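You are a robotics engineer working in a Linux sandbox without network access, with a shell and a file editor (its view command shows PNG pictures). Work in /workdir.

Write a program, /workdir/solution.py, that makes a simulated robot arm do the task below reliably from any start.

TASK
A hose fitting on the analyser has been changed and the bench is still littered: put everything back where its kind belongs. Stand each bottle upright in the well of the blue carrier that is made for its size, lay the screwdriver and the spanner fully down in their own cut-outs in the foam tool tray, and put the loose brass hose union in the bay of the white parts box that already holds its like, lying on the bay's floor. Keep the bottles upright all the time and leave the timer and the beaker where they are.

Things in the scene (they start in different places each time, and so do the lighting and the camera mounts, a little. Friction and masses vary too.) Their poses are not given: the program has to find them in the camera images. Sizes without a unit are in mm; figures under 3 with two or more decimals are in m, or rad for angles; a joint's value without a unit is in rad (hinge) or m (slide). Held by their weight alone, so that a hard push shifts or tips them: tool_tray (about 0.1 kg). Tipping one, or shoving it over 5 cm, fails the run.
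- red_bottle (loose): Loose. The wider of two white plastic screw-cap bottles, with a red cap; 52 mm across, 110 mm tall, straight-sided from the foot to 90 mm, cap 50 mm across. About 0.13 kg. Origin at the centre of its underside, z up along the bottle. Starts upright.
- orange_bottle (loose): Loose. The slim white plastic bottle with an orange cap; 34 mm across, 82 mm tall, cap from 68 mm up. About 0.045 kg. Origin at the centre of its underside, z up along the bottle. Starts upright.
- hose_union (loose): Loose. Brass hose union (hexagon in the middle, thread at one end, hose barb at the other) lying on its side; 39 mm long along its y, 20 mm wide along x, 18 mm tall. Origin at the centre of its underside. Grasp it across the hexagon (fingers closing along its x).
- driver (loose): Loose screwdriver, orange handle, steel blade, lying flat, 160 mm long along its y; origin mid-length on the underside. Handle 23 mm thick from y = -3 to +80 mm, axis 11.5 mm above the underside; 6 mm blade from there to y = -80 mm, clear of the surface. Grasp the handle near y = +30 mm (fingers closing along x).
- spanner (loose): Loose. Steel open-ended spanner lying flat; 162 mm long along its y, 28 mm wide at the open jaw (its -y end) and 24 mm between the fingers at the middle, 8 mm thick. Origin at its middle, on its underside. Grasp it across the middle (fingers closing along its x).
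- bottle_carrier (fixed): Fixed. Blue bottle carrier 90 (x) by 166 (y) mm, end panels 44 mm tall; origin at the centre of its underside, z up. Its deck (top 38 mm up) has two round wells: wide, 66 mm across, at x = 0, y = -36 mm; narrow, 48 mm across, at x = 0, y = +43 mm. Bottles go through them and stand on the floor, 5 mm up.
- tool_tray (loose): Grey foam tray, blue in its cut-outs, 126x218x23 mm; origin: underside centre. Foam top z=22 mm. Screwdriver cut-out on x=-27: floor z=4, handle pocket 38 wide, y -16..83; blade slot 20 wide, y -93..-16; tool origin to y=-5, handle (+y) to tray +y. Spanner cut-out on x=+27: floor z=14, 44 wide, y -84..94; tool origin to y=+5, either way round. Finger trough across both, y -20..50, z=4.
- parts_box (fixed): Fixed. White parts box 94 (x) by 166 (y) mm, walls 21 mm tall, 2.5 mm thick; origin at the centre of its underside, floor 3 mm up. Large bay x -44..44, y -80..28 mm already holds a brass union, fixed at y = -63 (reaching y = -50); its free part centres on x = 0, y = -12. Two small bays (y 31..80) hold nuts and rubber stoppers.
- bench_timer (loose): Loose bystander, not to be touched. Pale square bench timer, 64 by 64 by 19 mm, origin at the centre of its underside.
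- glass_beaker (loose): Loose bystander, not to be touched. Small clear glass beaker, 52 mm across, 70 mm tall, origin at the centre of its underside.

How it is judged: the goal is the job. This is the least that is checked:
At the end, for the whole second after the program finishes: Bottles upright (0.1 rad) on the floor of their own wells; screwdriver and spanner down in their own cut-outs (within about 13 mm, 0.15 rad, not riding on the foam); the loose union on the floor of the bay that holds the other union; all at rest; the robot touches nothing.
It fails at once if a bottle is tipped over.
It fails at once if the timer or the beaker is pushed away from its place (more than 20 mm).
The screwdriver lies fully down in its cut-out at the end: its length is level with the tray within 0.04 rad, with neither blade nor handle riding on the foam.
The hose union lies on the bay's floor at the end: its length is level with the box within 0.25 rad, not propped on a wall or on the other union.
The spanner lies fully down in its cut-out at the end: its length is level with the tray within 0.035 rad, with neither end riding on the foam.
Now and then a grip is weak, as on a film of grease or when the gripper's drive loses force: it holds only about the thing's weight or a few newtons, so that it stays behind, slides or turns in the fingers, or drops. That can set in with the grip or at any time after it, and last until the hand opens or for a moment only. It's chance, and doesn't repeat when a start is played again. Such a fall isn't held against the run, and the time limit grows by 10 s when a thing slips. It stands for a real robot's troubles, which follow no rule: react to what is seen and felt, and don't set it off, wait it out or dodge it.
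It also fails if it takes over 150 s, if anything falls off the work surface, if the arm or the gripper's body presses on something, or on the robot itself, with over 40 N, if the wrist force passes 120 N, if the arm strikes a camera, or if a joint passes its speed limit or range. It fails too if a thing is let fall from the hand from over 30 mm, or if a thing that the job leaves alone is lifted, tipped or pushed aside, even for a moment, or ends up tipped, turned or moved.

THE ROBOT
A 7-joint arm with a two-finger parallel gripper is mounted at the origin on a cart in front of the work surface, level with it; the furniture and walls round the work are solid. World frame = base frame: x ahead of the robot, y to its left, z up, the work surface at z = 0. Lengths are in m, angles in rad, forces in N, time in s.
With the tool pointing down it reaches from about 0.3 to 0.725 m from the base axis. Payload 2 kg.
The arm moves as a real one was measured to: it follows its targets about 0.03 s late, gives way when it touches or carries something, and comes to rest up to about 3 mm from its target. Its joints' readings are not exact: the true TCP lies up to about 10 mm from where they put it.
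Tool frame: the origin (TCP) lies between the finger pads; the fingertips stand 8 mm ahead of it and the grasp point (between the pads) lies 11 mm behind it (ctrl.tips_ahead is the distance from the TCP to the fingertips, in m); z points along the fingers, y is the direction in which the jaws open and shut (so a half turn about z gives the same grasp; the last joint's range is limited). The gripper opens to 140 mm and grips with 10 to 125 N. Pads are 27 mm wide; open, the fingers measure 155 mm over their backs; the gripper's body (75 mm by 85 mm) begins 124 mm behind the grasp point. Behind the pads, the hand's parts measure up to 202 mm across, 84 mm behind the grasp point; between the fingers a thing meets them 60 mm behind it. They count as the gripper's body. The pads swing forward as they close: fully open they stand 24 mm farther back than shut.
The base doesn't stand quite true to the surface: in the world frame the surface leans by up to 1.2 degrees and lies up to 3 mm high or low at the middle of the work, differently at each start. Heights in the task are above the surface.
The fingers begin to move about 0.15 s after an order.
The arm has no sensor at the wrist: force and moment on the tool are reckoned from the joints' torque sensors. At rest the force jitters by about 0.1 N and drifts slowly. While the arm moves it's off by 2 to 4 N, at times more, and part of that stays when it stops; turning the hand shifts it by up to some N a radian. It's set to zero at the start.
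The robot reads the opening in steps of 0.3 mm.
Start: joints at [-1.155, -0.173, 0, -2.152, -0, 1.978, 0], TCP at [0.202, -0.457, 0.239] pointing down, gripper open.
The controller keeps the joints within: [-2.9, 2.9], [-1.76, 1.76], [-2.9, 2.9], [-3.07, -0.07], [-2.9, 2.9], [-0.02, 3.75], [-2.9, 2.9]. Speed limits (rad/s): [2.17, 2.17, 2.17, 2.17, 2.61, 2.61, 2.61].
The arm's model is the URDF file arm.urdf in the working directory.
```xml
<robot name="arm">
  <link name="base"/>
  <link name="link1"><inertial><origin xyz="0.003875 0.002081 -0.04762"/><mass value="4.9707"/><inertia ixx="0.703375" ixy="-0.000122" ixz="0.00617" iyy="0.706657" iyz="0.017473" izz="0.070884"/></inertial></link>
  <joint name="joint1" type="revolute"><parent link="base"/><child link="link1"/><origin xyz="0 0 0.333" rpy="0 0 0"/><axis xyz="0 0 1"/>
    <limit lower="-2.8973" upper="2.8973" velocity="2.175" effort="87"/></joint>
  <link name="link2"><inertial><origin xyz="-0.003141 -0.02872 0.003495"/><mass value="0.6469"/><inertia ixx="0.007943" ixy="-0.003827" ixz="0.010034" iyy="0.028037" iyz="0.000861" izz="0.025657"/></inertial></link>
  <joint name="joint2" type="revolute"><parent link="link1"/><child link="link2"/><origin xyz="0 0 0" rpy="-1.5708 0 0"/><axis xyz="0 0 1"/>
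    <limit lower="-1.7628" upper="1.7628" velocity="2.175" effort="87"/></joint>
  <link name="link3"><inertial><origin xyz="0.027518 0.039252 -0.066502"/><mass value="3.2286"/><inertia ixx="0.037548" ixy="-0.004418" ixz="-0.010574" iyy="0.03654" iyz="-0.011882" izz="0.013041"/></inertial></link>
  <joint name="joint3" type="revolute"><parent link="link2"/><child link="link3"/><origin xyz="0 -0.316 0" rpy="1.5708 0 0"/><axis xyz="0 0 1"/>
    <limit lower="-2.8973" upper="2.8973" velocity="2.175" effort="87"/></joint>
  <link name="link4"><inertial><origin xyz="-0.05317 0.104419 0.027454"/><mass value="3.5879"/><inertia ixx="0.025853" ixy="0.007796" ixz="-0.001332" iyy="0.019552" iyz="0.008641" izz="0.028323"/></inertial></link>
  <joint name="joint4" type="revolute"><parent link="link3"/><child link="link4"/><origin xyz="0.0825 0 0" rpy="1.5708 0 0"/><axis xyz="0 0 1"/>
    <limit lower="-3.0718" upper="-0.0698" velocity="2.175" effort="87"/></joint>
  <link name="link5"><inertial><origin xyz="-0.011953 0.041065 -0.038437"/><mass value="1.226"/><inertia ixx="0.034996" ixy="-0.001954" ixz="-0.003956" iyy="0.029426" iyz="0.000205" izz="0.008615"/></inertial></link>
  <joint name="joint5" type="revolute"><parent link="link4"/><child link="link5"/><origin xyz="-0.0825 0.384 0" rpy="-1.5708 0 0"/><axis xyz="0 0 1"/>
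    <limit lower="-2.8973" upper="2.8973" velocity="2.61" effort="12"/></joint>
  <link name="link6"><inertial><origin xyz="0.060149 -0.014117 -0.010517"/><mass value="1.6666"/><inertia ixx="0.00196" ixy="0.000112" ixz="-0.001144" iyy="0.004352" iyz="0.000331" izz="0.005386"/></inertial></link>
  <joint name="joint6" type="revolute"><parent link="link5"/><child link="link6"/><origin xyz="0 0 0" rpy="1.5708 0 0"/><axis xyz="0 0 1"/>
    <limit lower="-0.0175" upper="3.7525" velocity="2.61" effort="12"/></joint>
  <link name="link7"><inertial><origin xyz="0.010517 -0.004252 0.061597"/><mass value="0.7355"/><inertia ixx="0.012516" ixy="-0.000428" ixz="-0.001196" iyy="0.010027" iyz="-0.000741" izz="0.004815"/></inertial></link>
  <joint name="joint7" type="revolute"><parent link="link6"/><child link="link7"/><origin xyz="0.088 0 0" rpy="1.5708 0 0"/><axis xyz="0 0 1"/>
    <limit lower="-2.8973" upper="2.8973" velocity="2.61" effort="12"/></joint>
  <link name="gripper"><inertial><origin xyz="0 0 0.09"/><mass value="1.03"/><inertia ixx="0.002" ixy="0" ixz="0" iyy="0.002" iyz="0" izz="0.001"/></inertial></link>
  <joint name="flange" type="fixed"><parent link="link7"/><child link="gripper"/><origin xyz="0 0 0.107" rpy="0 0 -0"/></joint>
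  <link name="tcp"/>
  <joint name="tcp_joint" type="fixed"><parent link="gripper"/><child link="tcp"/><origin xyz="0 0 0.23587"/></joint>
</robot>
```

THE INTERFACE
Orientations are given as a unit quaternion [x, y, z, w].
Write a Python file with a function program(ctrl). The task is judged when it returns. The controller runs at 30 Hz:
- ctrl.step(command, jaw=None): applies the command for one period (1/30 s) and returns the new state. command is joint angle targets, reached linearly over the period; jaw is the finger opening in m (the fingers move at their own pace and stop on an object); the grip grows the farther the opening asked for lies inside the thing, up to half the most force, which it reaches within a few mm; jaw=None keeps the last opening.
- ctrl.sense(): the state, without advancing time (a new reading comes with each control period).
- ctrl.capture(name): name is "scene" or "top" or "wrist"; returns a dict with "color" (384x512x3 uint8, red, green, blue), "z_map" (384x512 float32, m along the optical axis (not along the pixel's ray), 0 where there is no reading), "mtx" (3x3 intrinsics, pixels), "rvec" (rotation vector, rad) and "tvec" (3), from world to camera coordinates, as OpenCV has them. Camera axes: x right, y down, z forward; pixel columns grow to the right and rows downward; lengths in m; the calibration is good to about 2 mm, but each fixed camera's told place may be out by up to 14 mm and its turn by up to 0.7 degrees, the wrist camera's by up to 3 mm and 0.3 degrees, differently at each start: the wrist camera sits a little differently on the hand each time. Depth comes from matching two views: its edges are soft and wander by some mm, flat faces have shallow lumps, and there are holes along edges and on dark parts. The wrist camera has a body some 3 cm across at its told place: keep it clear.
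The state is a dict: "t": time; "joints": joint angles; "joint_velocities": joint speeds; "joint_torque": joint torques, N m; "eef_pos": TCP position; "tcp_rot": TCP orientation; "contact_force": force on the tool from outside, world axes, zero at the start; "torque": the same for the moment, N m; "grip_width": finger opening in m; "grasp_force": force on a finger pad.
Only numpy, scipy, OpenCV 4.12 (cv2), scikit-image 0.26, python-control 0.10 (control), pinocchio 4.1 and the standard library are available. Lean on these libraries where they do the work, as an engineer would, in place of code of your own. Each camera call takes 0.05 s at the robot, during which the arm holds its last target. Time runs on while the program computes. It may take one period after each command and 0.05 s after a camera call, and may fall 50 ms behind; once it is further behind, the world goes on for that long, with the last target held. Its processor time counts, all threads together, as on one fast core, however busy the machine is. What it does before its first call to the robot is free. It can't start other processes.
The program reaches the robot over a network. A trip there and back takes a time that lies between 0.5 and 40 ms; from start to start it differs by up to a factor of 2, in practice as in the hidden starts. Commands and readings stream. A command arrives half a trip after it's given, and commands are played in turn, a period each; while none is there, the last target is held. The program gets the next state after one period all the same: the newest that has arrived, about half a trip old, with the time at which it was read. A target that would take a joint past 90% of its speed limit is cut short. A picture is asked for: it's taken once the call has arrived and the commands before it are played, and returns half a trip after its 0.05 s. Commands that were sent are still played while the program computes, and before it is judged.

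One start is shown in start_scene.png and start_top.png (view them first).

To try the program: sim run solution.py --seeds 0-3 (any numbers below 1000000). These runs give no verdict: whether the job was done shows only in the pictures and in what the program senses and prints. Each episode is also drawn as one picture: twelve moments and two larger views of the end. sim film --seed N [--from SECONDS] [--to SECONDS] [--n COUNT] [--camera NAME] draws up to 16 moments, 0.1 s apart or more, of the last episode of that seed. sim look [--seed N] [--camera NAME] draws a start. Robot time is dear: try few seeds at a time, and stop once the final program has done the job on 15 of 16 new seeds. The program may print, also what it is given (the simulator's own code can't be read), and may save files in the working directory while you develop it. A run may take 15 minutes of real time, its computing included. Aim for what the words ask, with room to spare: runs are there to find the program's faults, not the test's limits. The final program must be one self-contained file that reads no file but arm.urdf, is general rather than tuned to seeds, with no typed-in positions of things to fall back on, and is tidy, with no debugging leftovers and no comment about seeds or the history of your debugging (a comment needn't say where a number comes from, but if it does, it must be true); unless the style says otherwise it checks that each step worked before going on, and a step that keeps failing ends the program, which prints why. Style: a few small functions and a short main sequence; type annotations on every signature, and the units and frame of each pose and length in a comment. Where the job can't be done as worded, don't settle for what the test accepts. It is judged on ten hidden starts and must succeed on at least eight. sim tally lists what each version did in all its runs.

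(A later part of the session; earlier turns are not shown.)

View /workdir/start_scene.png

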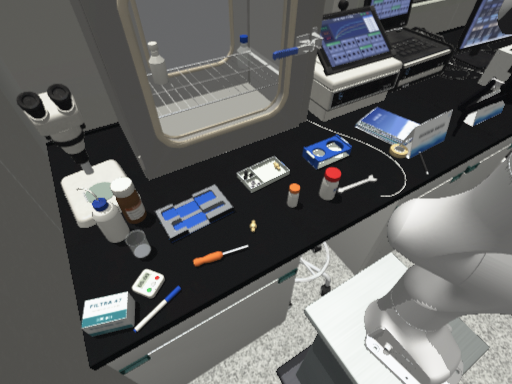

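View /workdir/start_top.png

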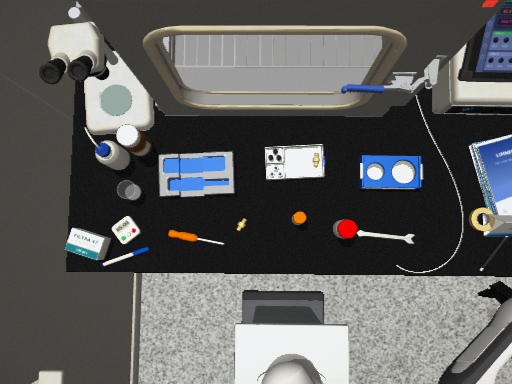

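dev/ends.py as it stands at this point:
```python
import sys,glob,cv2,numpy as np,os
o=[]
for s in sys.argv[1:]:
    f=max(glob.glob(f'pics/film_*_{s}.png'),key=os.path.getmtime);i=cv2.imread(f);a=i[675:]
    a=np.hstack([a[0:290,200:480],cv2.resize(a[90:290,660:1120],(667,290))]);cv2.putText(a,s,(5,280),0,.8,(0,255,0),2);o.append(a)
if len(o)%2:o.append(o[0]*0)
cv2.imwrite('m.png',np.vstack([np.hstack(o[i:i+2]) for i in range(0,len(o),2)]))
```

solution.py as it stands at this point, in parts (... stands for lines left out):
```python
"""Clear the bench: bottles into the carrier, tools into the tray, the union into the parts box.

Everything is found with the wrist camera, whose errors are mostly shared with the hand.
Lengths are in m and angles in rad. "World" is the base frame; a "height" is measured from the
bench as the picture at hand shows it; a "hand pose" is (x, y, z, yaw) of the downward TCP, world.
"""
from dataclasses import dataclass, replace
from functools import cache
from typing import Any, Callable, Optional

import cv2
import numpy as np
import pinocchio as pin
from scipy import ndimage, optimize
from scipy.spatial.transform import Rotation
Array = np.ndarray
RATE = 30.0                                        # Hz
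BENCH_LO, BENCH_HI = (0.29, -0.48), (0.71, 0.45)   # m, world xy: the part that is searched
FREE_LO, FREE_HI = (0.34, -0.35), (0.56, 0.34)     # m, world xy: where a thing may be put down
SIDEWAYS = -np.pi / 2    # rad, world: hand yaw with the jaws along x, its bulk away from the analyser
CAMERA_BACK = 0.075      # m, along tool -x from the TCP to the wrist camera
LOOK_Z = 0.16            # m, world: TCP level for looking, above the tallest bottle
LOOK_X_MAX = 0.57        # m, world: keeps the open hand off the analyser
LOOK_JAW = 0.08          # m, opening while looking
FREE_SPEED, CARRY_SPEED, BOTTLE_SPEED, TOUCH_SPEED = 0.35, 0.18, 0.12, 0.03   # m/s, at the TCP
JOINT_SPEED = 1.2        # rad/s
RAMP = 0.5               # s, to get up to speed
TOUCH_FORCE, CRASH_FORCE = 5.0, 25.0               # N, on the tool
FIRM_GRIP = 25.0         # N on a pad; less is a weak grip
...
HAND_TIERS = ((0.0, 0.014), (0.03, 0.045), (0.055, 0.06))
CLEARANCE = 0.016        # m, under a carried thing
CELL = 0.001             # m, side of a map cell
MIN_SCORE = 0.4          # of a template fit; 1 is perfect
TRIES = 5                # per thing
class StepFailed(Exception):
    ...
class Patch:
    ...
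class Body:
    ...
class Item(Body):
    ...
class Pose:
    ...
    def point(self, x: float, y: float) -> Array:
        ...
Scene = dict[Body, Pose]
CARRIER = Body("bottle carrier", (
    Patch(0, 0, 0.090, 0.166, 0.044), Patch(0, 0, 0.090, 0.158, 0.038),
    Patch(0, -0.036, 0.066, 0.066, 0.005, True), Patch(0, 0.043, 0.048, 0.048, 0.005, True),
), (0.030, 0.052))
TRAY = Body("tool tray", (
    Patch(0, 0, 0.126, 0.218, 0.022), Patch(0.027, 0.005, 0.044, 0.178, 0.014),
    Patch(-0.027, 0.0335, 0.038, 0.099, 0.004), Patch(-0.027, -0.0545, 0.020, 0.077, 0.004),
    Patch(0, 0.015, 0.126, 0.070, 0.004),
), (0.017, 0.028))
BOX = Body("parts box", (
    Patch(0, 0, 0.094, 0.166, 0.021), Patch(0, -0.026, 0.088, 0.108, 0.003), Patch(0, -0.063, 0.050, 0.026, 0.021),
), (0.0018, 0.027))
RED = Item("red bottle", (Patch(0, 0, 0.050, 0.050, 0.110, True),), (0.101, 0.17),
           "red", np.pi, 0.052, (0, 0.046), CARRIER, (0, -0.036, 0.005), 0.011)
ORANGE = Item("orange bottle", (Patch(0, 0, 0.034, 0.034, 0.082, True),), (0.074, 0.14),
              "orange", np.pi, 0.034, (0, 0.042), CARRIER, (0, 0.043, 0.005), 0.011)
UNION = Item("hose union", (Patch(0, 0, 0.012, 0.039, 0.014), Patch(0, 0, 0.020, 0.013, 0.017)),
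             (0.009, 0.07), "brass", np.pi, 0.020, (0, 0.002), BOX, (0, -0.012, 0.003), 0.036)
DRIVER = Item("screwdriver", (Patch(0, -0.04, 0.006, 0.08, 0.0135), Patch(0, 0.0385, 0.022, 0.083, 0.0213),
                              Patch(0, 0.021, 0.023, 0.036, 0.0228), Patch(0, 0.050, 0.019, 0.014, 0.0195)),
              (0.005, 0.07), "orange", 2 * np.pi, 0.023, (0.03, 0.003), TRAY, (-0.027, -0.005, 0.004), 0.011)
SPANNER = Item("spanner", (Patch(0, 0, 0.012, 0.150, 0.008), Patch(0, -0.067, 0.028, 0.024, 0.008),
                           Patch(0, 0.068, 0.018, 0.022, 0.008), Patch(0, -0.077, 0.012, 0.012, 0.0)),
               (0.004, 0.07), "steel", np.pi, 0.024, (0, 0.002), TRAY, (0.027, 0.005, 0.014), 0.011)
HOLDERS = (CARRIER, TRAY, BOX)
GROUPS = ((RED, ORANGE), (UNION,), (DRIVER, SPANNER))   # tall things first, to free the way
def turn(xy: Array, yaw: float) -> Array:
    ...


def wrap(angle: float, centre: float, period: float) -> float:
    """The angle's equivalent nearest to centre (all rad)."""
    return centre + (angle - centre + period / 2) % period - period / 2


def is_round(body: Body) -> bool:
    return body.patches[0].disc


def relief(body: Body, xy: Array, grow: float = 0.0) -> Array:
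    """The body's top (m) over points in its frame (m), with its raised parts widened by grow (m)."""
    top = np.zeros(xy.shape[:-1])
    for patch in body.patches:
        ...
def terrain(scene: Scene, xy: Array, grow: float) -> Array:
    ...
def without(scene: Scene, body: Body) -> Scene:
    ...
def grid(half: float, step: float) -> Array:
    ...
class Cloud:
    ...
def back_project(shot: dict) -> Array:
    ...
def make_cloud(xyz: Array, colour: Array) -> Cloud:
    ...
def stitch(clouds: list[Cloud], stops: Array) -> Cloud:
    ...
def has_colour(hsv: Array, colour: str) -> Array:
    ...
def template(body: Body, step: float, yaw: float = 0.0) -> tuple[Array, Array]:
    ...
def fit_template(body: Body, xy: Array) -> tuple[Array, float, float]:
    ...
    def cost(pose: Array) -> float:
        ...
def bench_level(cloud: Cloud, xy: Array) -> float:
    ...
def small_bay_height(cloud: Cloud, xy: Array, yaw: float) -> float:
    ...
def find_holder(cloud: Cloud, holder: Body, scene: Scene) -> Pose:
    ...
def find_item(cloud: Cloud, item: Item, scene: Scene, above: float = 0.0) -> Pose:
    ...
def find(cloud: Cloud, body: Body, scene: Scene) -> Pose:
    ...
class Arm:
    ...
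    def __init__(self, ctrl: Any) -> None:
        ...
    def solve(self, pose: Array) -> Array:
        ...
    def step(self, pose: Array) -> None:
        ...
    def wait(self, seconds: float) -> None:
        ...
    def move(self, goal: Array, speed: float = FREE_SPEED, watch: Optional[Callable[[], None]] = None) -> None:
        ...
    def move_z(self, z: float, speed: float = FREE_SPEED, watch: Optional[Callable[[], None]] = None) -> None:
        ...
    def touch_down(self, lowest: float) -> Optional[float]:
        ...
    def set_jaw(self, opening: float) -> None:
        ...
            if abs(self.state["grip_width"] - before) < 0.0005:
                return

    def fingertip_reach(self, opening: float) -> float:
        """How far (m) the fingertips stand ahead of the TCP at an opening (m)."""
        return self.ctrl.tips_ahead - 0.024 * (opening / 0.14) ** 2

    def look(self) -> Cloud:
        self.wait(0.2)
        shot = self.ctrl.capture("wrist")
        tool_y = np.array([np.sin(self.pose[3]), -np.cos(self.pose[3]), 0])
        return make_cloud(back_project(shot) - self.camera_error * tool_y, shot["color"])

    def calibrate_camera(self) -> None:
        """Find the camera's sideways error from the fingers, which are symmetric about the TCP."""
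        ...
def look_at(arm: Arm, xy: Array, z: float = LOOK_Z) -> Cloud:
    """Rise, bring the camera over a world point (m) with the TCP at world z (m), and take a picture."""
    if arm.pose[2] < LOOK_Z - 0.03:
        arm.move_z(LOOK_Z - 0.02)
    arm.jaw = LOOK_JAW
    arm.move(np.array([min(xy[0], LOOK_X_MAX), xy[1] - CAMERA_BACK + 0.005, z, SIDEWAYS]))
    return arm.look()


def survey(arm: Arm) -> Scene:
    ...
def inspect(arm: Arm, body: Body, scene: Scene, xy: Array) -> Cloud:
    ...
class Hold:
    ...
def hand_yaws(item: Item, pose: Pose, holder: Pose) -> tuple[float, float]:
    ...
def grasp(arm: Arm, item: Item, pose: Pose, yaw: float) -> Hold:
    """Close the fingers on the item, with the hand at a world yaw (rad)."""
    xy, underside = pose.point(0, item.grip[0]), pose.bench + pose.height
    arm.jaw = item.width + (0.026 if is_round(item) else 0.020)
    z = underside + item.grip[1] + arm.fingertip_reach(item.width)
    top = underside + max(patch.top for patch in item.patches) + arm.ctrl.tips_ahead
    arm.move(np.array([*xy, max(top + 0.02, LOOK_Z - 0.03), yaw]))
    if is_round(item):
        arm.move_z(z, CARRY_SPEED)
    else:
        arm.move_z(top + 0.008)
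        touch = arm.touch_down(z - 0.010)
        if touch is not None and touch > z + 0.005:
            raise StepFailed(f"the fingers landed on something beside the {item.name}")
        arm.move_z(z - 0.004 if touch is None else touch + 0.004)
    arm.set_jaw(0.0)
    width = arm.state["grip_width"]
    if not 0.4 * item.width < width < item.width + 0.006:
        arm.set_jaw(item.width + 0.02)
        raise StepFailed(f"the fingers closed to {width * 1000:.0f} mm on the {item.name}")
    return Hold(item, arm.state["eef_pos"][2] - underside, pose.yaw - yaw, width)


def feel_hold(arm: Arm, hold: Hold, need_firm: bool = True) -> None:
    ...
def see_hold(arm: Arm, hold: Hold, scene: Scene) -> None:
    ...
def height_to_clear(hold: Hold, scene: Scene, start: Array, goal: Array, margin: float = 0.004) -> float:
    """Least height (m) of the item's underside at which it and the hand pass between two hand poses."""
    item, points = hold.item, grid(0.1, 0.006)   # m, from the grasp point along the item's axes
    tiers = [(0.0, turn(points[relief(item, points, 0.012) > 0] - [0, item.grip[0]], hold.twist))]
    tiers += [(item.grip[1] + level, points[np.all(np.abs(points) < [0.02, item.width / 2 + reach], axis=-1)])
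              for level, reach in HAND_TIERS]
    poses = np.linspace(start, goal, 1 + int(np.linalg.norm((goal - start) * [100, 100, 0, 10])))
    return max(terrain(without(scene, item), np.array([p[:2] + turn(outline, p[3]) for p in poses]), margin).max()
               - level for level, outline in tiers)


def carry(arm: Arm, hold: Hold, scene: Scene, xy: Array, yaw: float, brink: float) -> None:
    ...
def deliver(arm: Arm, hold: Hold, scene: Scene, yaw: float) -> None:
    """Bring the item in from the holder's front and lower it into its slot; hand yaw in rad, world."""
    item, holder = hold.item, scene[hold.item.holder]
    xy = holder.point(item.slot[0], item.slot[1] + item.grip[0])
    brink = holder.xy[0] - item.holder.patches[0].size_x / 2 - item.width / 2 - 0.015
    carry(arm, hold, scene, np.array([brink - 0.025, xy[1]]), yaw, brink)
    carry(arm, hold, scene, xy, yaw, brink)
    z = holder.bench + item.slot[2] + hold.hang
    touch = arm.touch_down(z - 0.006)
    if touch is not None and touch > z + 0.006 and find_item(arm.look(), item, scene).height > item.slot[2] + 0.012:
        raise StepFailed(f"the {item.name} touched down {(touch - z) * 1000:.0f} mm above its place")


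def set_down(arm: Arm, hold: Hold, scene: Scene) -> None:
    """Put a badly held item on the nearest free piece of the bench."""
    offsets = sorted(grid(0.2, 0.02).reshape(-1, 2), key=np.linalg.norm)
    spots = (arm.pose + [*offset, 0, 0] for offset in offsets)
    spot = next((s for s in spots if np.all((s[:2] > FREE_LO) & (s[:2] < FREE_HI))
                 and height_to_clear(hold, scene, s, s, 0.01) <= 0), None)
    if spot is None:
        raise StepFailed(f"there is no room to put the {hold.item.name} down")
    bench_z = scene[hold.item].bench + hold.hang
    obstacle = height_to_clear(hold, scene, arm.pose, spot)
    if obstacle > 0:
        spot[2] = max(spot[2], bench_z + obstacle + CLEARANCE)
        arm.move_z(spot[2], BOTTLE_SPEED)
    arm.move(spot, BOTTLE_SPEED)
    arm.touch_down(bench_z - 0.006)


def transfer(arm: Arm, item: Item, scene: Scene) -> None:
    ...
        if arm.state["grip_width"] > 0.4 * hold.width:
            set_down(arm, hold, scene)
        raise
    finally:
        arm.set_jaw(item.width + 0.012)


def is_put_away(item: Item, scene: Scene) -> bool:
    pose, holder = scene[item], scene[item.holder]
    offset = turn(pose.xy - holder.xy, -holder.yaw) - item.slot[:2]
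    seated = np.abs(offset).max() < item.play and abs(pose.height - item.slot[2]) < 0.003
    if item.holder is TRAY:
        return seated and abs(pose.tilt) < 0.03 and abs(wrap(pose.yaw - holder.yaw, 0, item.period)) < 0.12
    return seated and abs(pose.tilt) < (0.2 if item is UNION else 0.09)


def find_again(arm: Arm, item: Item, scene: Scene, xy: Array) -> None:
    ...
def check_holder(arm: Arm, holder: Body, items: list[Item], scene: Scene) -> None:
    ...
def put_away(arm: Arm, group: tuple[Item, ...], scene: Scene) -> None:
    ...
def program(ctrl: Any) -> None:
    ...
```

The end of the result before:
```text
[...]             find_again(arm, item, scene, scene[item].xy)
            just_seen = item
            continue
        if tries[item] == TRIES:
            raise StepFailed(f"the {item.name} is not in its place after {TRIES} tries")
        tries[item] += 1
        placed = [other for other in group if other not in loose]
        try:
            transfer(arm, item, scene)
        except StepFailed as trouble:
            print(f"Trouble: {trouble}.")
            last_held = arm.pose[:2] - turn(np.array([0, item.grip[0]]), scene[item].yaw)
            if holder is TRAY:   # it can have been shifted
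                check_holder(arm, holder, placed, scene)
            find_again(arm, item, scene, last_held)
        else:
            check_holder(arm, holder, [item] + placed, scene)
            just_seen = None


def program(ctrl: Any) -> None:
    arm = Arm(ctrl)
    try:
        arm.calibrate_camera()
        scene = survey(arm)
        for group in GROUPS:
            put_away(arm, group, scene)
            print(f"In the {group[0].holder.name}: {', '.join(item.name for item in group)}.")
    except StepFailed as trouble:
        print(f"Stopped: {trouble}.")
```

```bash
cd /workdir; python3 - <<'E'
exec(open('dev/ed.py').read())
rep("import dataclass, replace","import dataclass")
rep('''    if arm.pose[2] < LOOK_Z - 0.03:
        arm.move_z(LOOK_Z - 0.02)
''','''    if arm.pose[2] < LOOK_Z - 0.005:
        arm.move_z(LOOK_Z)
''')
rep("arm.move(np.array([*xy, max(top + 0.02, LOOK_Z - 0.03), yaw]))","arm.move(np.array([*xy, max(top + 0.02, LOOK_Z - 0.015), yaw]))")
rep("grid(0.1, 0.006)   # m, from the grasp point along the item's axes","grid(0.1, 0.006)\n    # Each tier: a level above the item's underside and its outline about the TCP (m, turning with the hand).")
rep('''def is_round(body: Body) -> bool:
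''','''def is_round(body: Body) -> bool:
    """Whether it is a bottle, whose yaw means nothing."""
''')
rep('''def is_put_away(item: Item, scene: Scene) -> bool:
''','''def is_put_away(item: Item, scene: Scene) -> bool:
    """Whether the item was last seen in its slot, level and down on the floor."""
''')
rep('''    def look(self) -> Cloud:
''','''    def look(self) -> Cloud:
        """Let the arm settle and take a picture."""
''')
rep('''    xy, underside = pose.point(0, item.grip[0]), pose.bench + pose.height
''','''    xy, underside = pose.point(0, item.grip[0]), pose.bench + pose.height   # m, world
''')
rep("arm.fingertip_reach(item.width)\n","arm.fingertip_reach(item.width)   # m, world: TCP level to grip at\n")
rep("+ arm.ctrl.tips_ahead\n","+ arm.ctrl.tips_ahead   # likewise, tips at its top\n")
rep("item.slot[1] + item.grip[0])\n","item.slot[1] + item.grip[0])   # m, world: the TCP over the slot\n")
rep("z = holder.bench + item.slot[2] + hold.hang\n","z = holder.bench + item.slot[2] + hold.hang   # m, world: TCP level with the item seated\n")
rep("bench_z = scene[hold.item].bench + hold.hang\n","bench_z = scene[hold.item].bench + hold.hang   # m, world: TCP level with the item on the bench\n")
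save()
E
awk 'length>120{print NR}' solution.py; sim run solution.py --seeds 100-107 | grep -v "printed\|drawn"; python3 dev/ends.py 100 101 102 103 104 105 106 107
```

View /workdir/m.png

```text
seed 100: ran (83.31 s, 4.42 s of it while the program computed)
  peaks (forces smoothed over 0.04 s; joint_speed as a share of its limit): {'wrist_N': 9.39, 'joint_speed': 0.54}
    In the bottle carrier: red bottle, orange bottle.
    In the parts box: hose union.
    In the tool tray: screwdriver, spanner.
seed 101: ran (98.87 s, 4.41 s of it while the program computed)
  peaks (forces smoothed over 0.04 s; joint_speed as a share of its limit): {'wrist_N': 10.16, 'joint_speed': 0.53}
    Trouble: the grip on the orange bottle went weak.
    Trouble: the grip on the red bottle went weak.
    In the bottle carrier: red bottle, orange bottle.
    In the parts box: hose union.
    In the tool tray: screwdriver, spanner.
seed 102: ran (83.14 s, 4.46 s of it while the program computed)
  peaks (forces smoothed over 0.04 s; joint_speed as a share of its limit): {'wrist_N': 10.65, 'joint_speed': 0.51}
    In the bottle carrier: red bottle, orange bottle.
    In the parts box: hose union.
    In the tool tray: screwdriver, spanner.
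seed 103: ran (88.16 s, 4.46 s of it while the program computed)
  peaks (forces smoothed over 0.04 s; joint_speed as a share of its limit): {'wrist_N': 9.64, 'joint_speed': 0.56}
    Trouble: the grip on the orange bottle went weak.
    In the bottle carrier: red bottle, orange bottle.
    In the parts box: hose union.
    In the tool tray: screwdriver, spanner.
seed 104: ran (95.8 s, 4.76 s of it while the program computed)
  peaks (forces smoothed over 0.04 s; joint_speed as a share of its limit): {'wrist_N': 8.78, 'joint_speed': 0.46}
    In the bottle carrier: red bottle, orange bottle.
    Trouble: the grip on the hose union went weak.
    Trouble: the grip on the hose union went weak.
    In the parts box: hose union.
    In the tool tray: screwdriver, spanner.
seed 105: ran (79.28 s, 4.49 s of it while the program computed)
  peaks (forces smoothed over 0.04 s; joint_speed as a share of its limit): {'wrist_N': 8.54, 'joint_speed': 0.55}
    In the bottle carrier: red bottle, orange bottle.
    In the parts box: hose union.
    In the tool tray: screwdriver, spanner.
seed 106: ran (93.07 s, 4.8 s of it while the program computed)
  peaks (forces smoothed over 0.04 s; joint_speed as a share of its limit): {'wrist_N': 9.44, 'joint_speed': 0.53}
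    In the bottle carrier: red bottle, orange bottle.
    Trouble: the grip on the hose union went weak.
    In the parts box: hose union.
    In the tool tray: screwdriver, spanner.
seed 107: ran (82.13 s, 4.37 s of it while the program computed)
  peaks (forces smoothed over 0.04 s; joint_speed as a share of its limit): {'wrist_N': 8.99, 'joint_speed': 0.53}
    In the bottle carrier: red bottle, orange bottle.
    In the parts box: hose union.
    In the tool tray: screwdriver, spanner.
8 run
```

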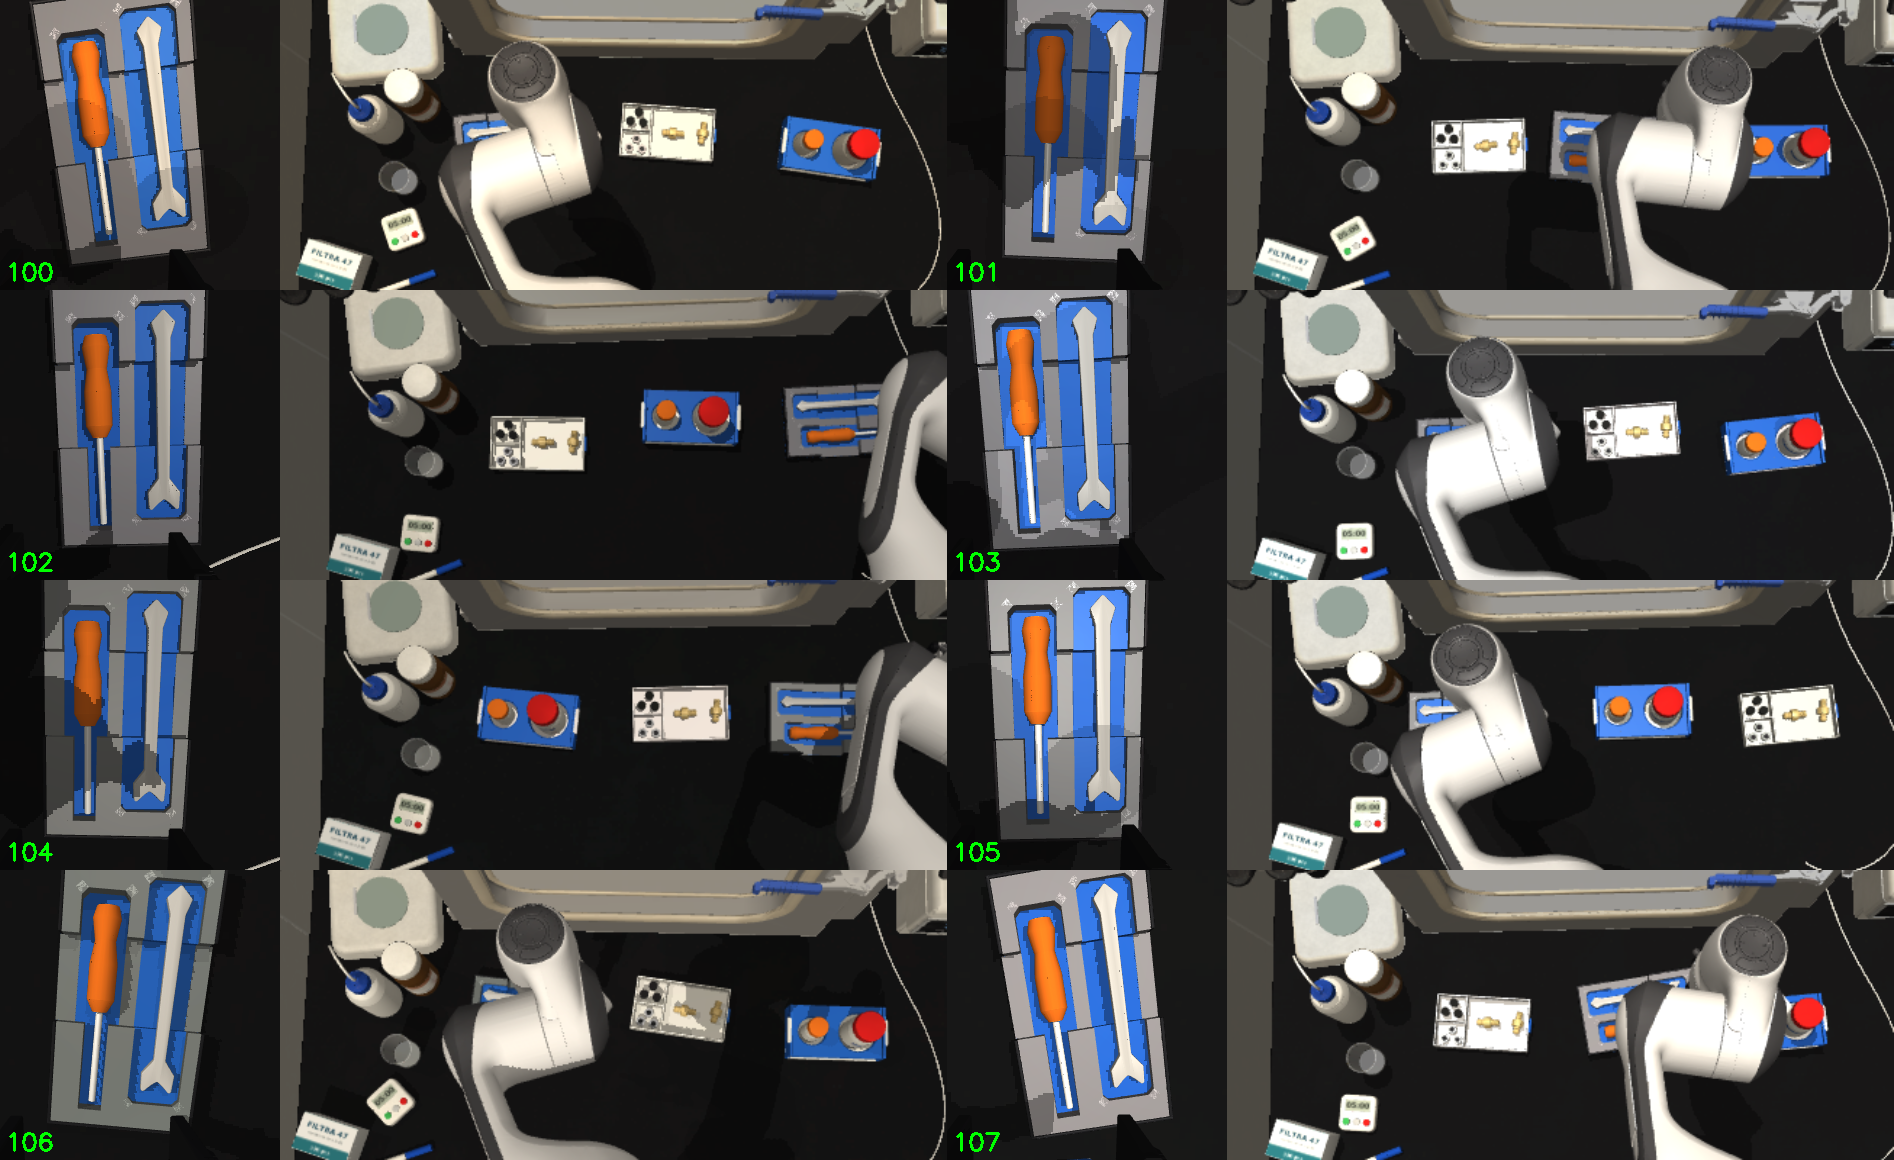

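```bash
cd /workdir; sim run solution.py --seeds 108-115 | grep -v "printed\|drawn"; python3 dev/ends.py 108 109 110 111 112 113 114 115; sim tally solution.py | tail -8
```

View /workdir/m.png

```text
seed 108: ran (86.79 s, 4.5 s of it while the program computed)
  peaks (forces smoothed over 0.04 s; joint_speed as a share of its limit): {'wrist_N': 9.01, 'joint_speed': 0.51}
    In the bottle carrier: red bottle, orange bottle.
    In the parts box: hose union.
    In the tool tray: screwdriver, spanner.
seed 109: ran (82.38 s, 4.38 s of it while the program computed)
  peaks (forces smoothed over 0.04 s; joint_speed as a share of its limit): {'wrist_N': 9.42, 'joint_speed': 0.53}
    In the bottle carrier: red bottle, orange bottle.
    In the parts box: hose union.
    In the tool tray: screwdriver, spanner.
seed 110: ran (97.27 s, 4.86 s of it while the program computed)
  peaks (forces smoothed over 0.04 s; joint_speed as a share of its limit): {'wrist_N': 9.11, 'joint_speed': 0.5}
    Trouble: the grip on the red bottle went weak.
    In the bottle carrier: red bottle, orange bottle.
    In the parts box: hose union.
    Trouble: the grip on the spanner went weak.
    In the tool tray: screwdriver, spanner.
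seed 111: ran (83.27 s, 4.41 s of it while the program computed)
  peaks (forces smoothed over 0.04 s; joint_speed as a share of its limit): {'wrist_N': 9.99, 'joint_speed': 0.55}
    In the bottle carrier: red bottle, orange bottle.
    In the parts box: hose union.
    In the tool tray: screwdriver, spanner.
seed 112: ran (81.73 s, 4.51 s of it while the program computed)
  peaks (forces smoothed over 0.04 s; joint_speed as a share of its limit): {'wrist_N': 9.66, 'joint_speed': 0.46}
    In the bottle carrier: red bottle, orange bottle.
    In the parts box: hose union.
    In the tool tray: screwdriver, spanner.
seed 113: ran (80.57 s, 4.62 s of it while the program computed)
  peaks (forces smoothed over 0.04 s; joint_speed as a share of its limit): {'wrist_N': 9.65, 'joint_speed': 0.47}
    In the bottle carrier: red bottle, orange bottle.
    In the parts box: hose union.
    In the tool tray: screwdriver, spanner.
seed 114: ran (92.32 s, 4.77 s of it while the program computed)
  peaks (forces smoothed over 0.04 s; joint_speed as a share of its limit): {'wrist_N': 10.07, 'joint_speed': 0.51}
    In the bottle carrier: red bottle, orange bottle.
    In the parts box: hose union.
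    Trouble: the grip on the screwdriver went weak.
    In the tool tray: screwdriver, spanner.
seed 115: ran (80.19 s, 4.68 s of it while the program computed)
  peaks (forces smoothed over 0.04 s; joint_speed as a share of its limit): {'wrist_N': 9.91, 'joint_speed': 0.5}
    In the bottle carrier: red bottle, orange bottle.
    In the parts box: hose union.
    In the tool tray: screwdriver, spanner.
8 run
version 2, dev/survey.py: 1 runs, on seeds 0; peak wrist force 16 N, highest fall 0 mm, largest shift of a thing to be left alone 0 mm
version 3, dev/logged.py: 1 runs, on seeds 0; peak wrist force 10 N, highest fall 0 mm, largest shift of a thing to be left alone 0 mm
version 4, dev/logged.py: 2 runs, on seeds 0-1; peak wrist force 9 N, highest fall 0 mm, largest shift of a thing to be left alone 0 mm
version 5, dev/logged.py: 6 runs, on seeds 1-6; peak wrist force 10 N, highest fall 0 mm, largest shift of a thing to be left alone 0 mm
version 6, dev/logged.py: 6 runs, on seeds 7-12; peak wrist force 11 N, highest fall 0 mm, largest shift of a thing to be left alone 0 mm
version 7, dev/injected.py: 4 runs, on seeds 13-16; peak wrist force 10 N, highest fall 19 mm, largest shift of a thing to be left alone 0 mm
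version 8, dev/injected.py: 2 runs, on seeds 17-18; peak wrist force 13 N, highest fall 8 mm, largest shift of a thing to be left alone 0 mm
version 9, solution.py as it stands: 16 runs, on seeds 100-115; peak wrist force 11 N, highest fall 0 mm, largest shift of a thing to be left alone 0 mm
```

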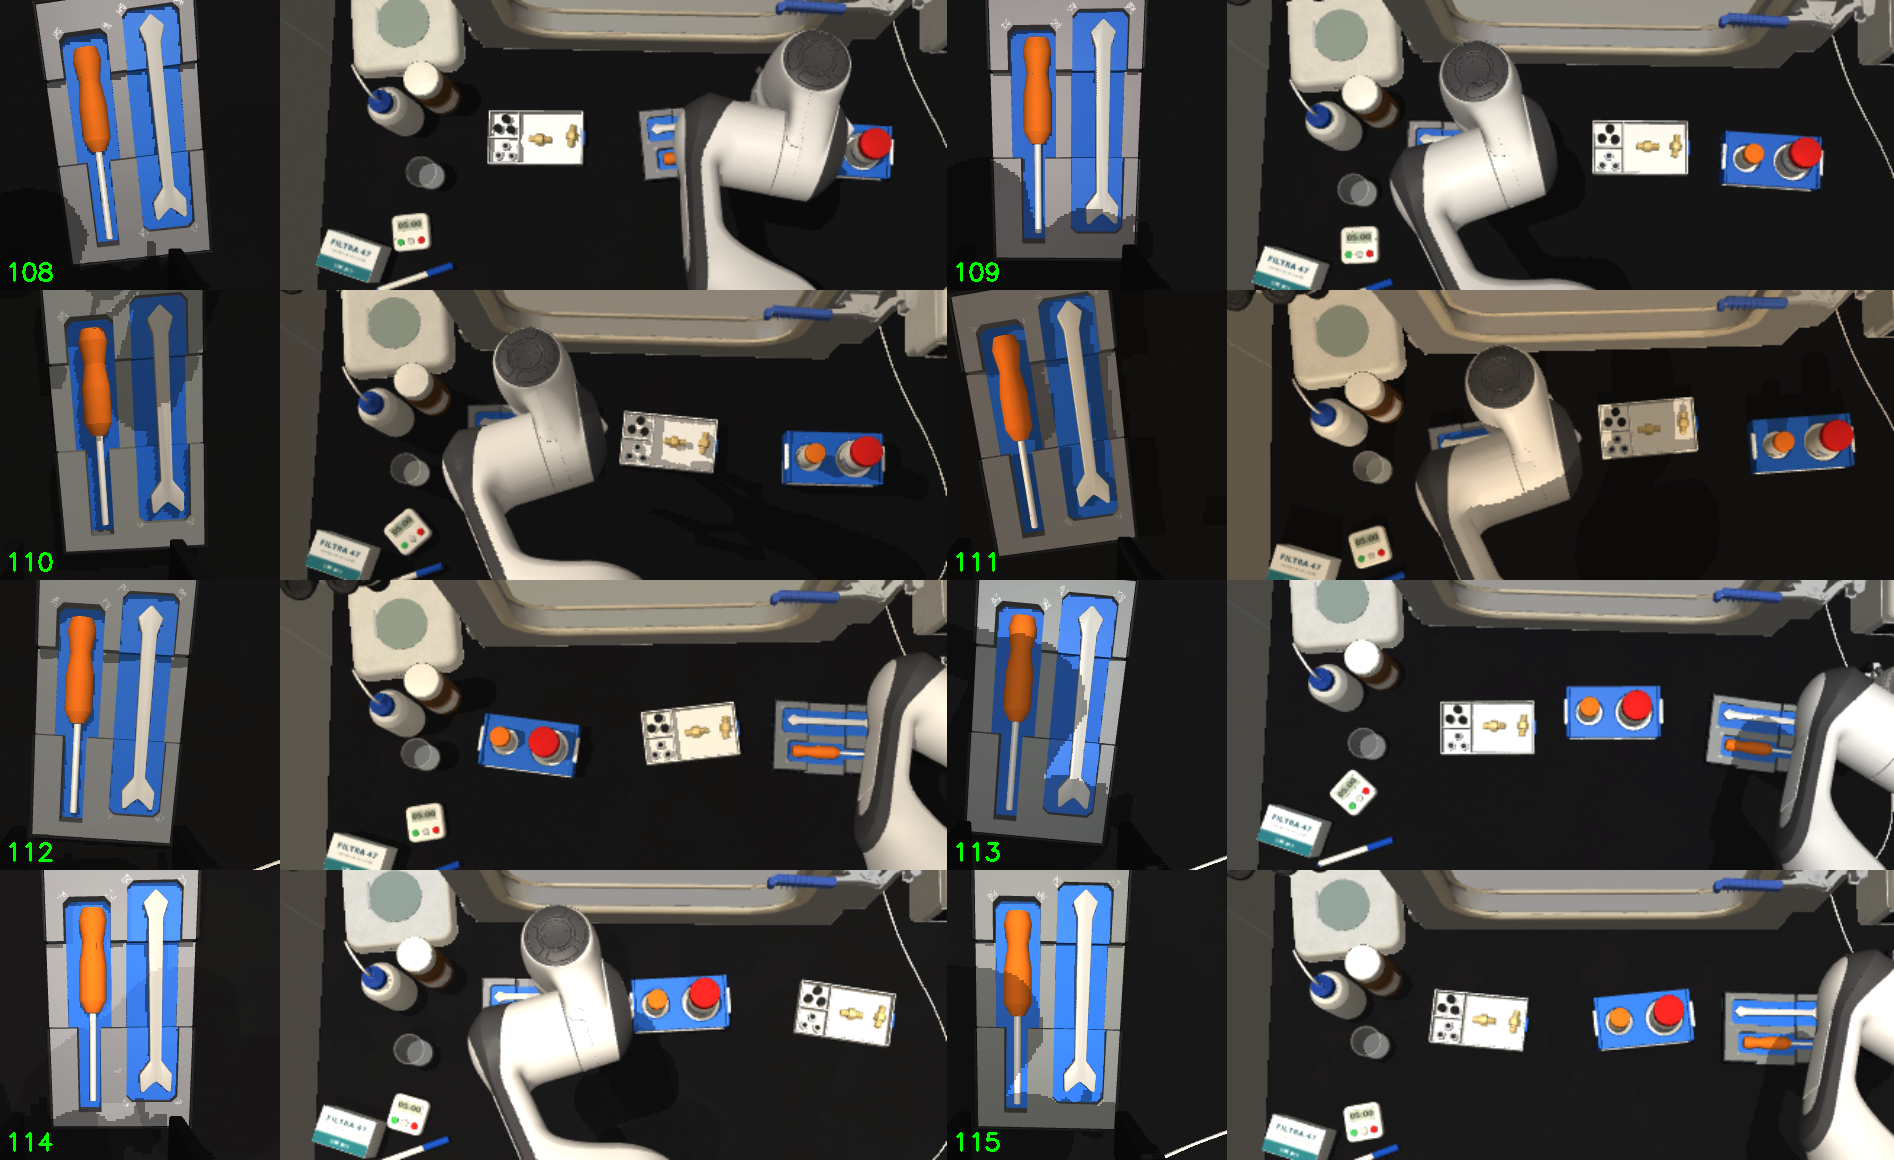

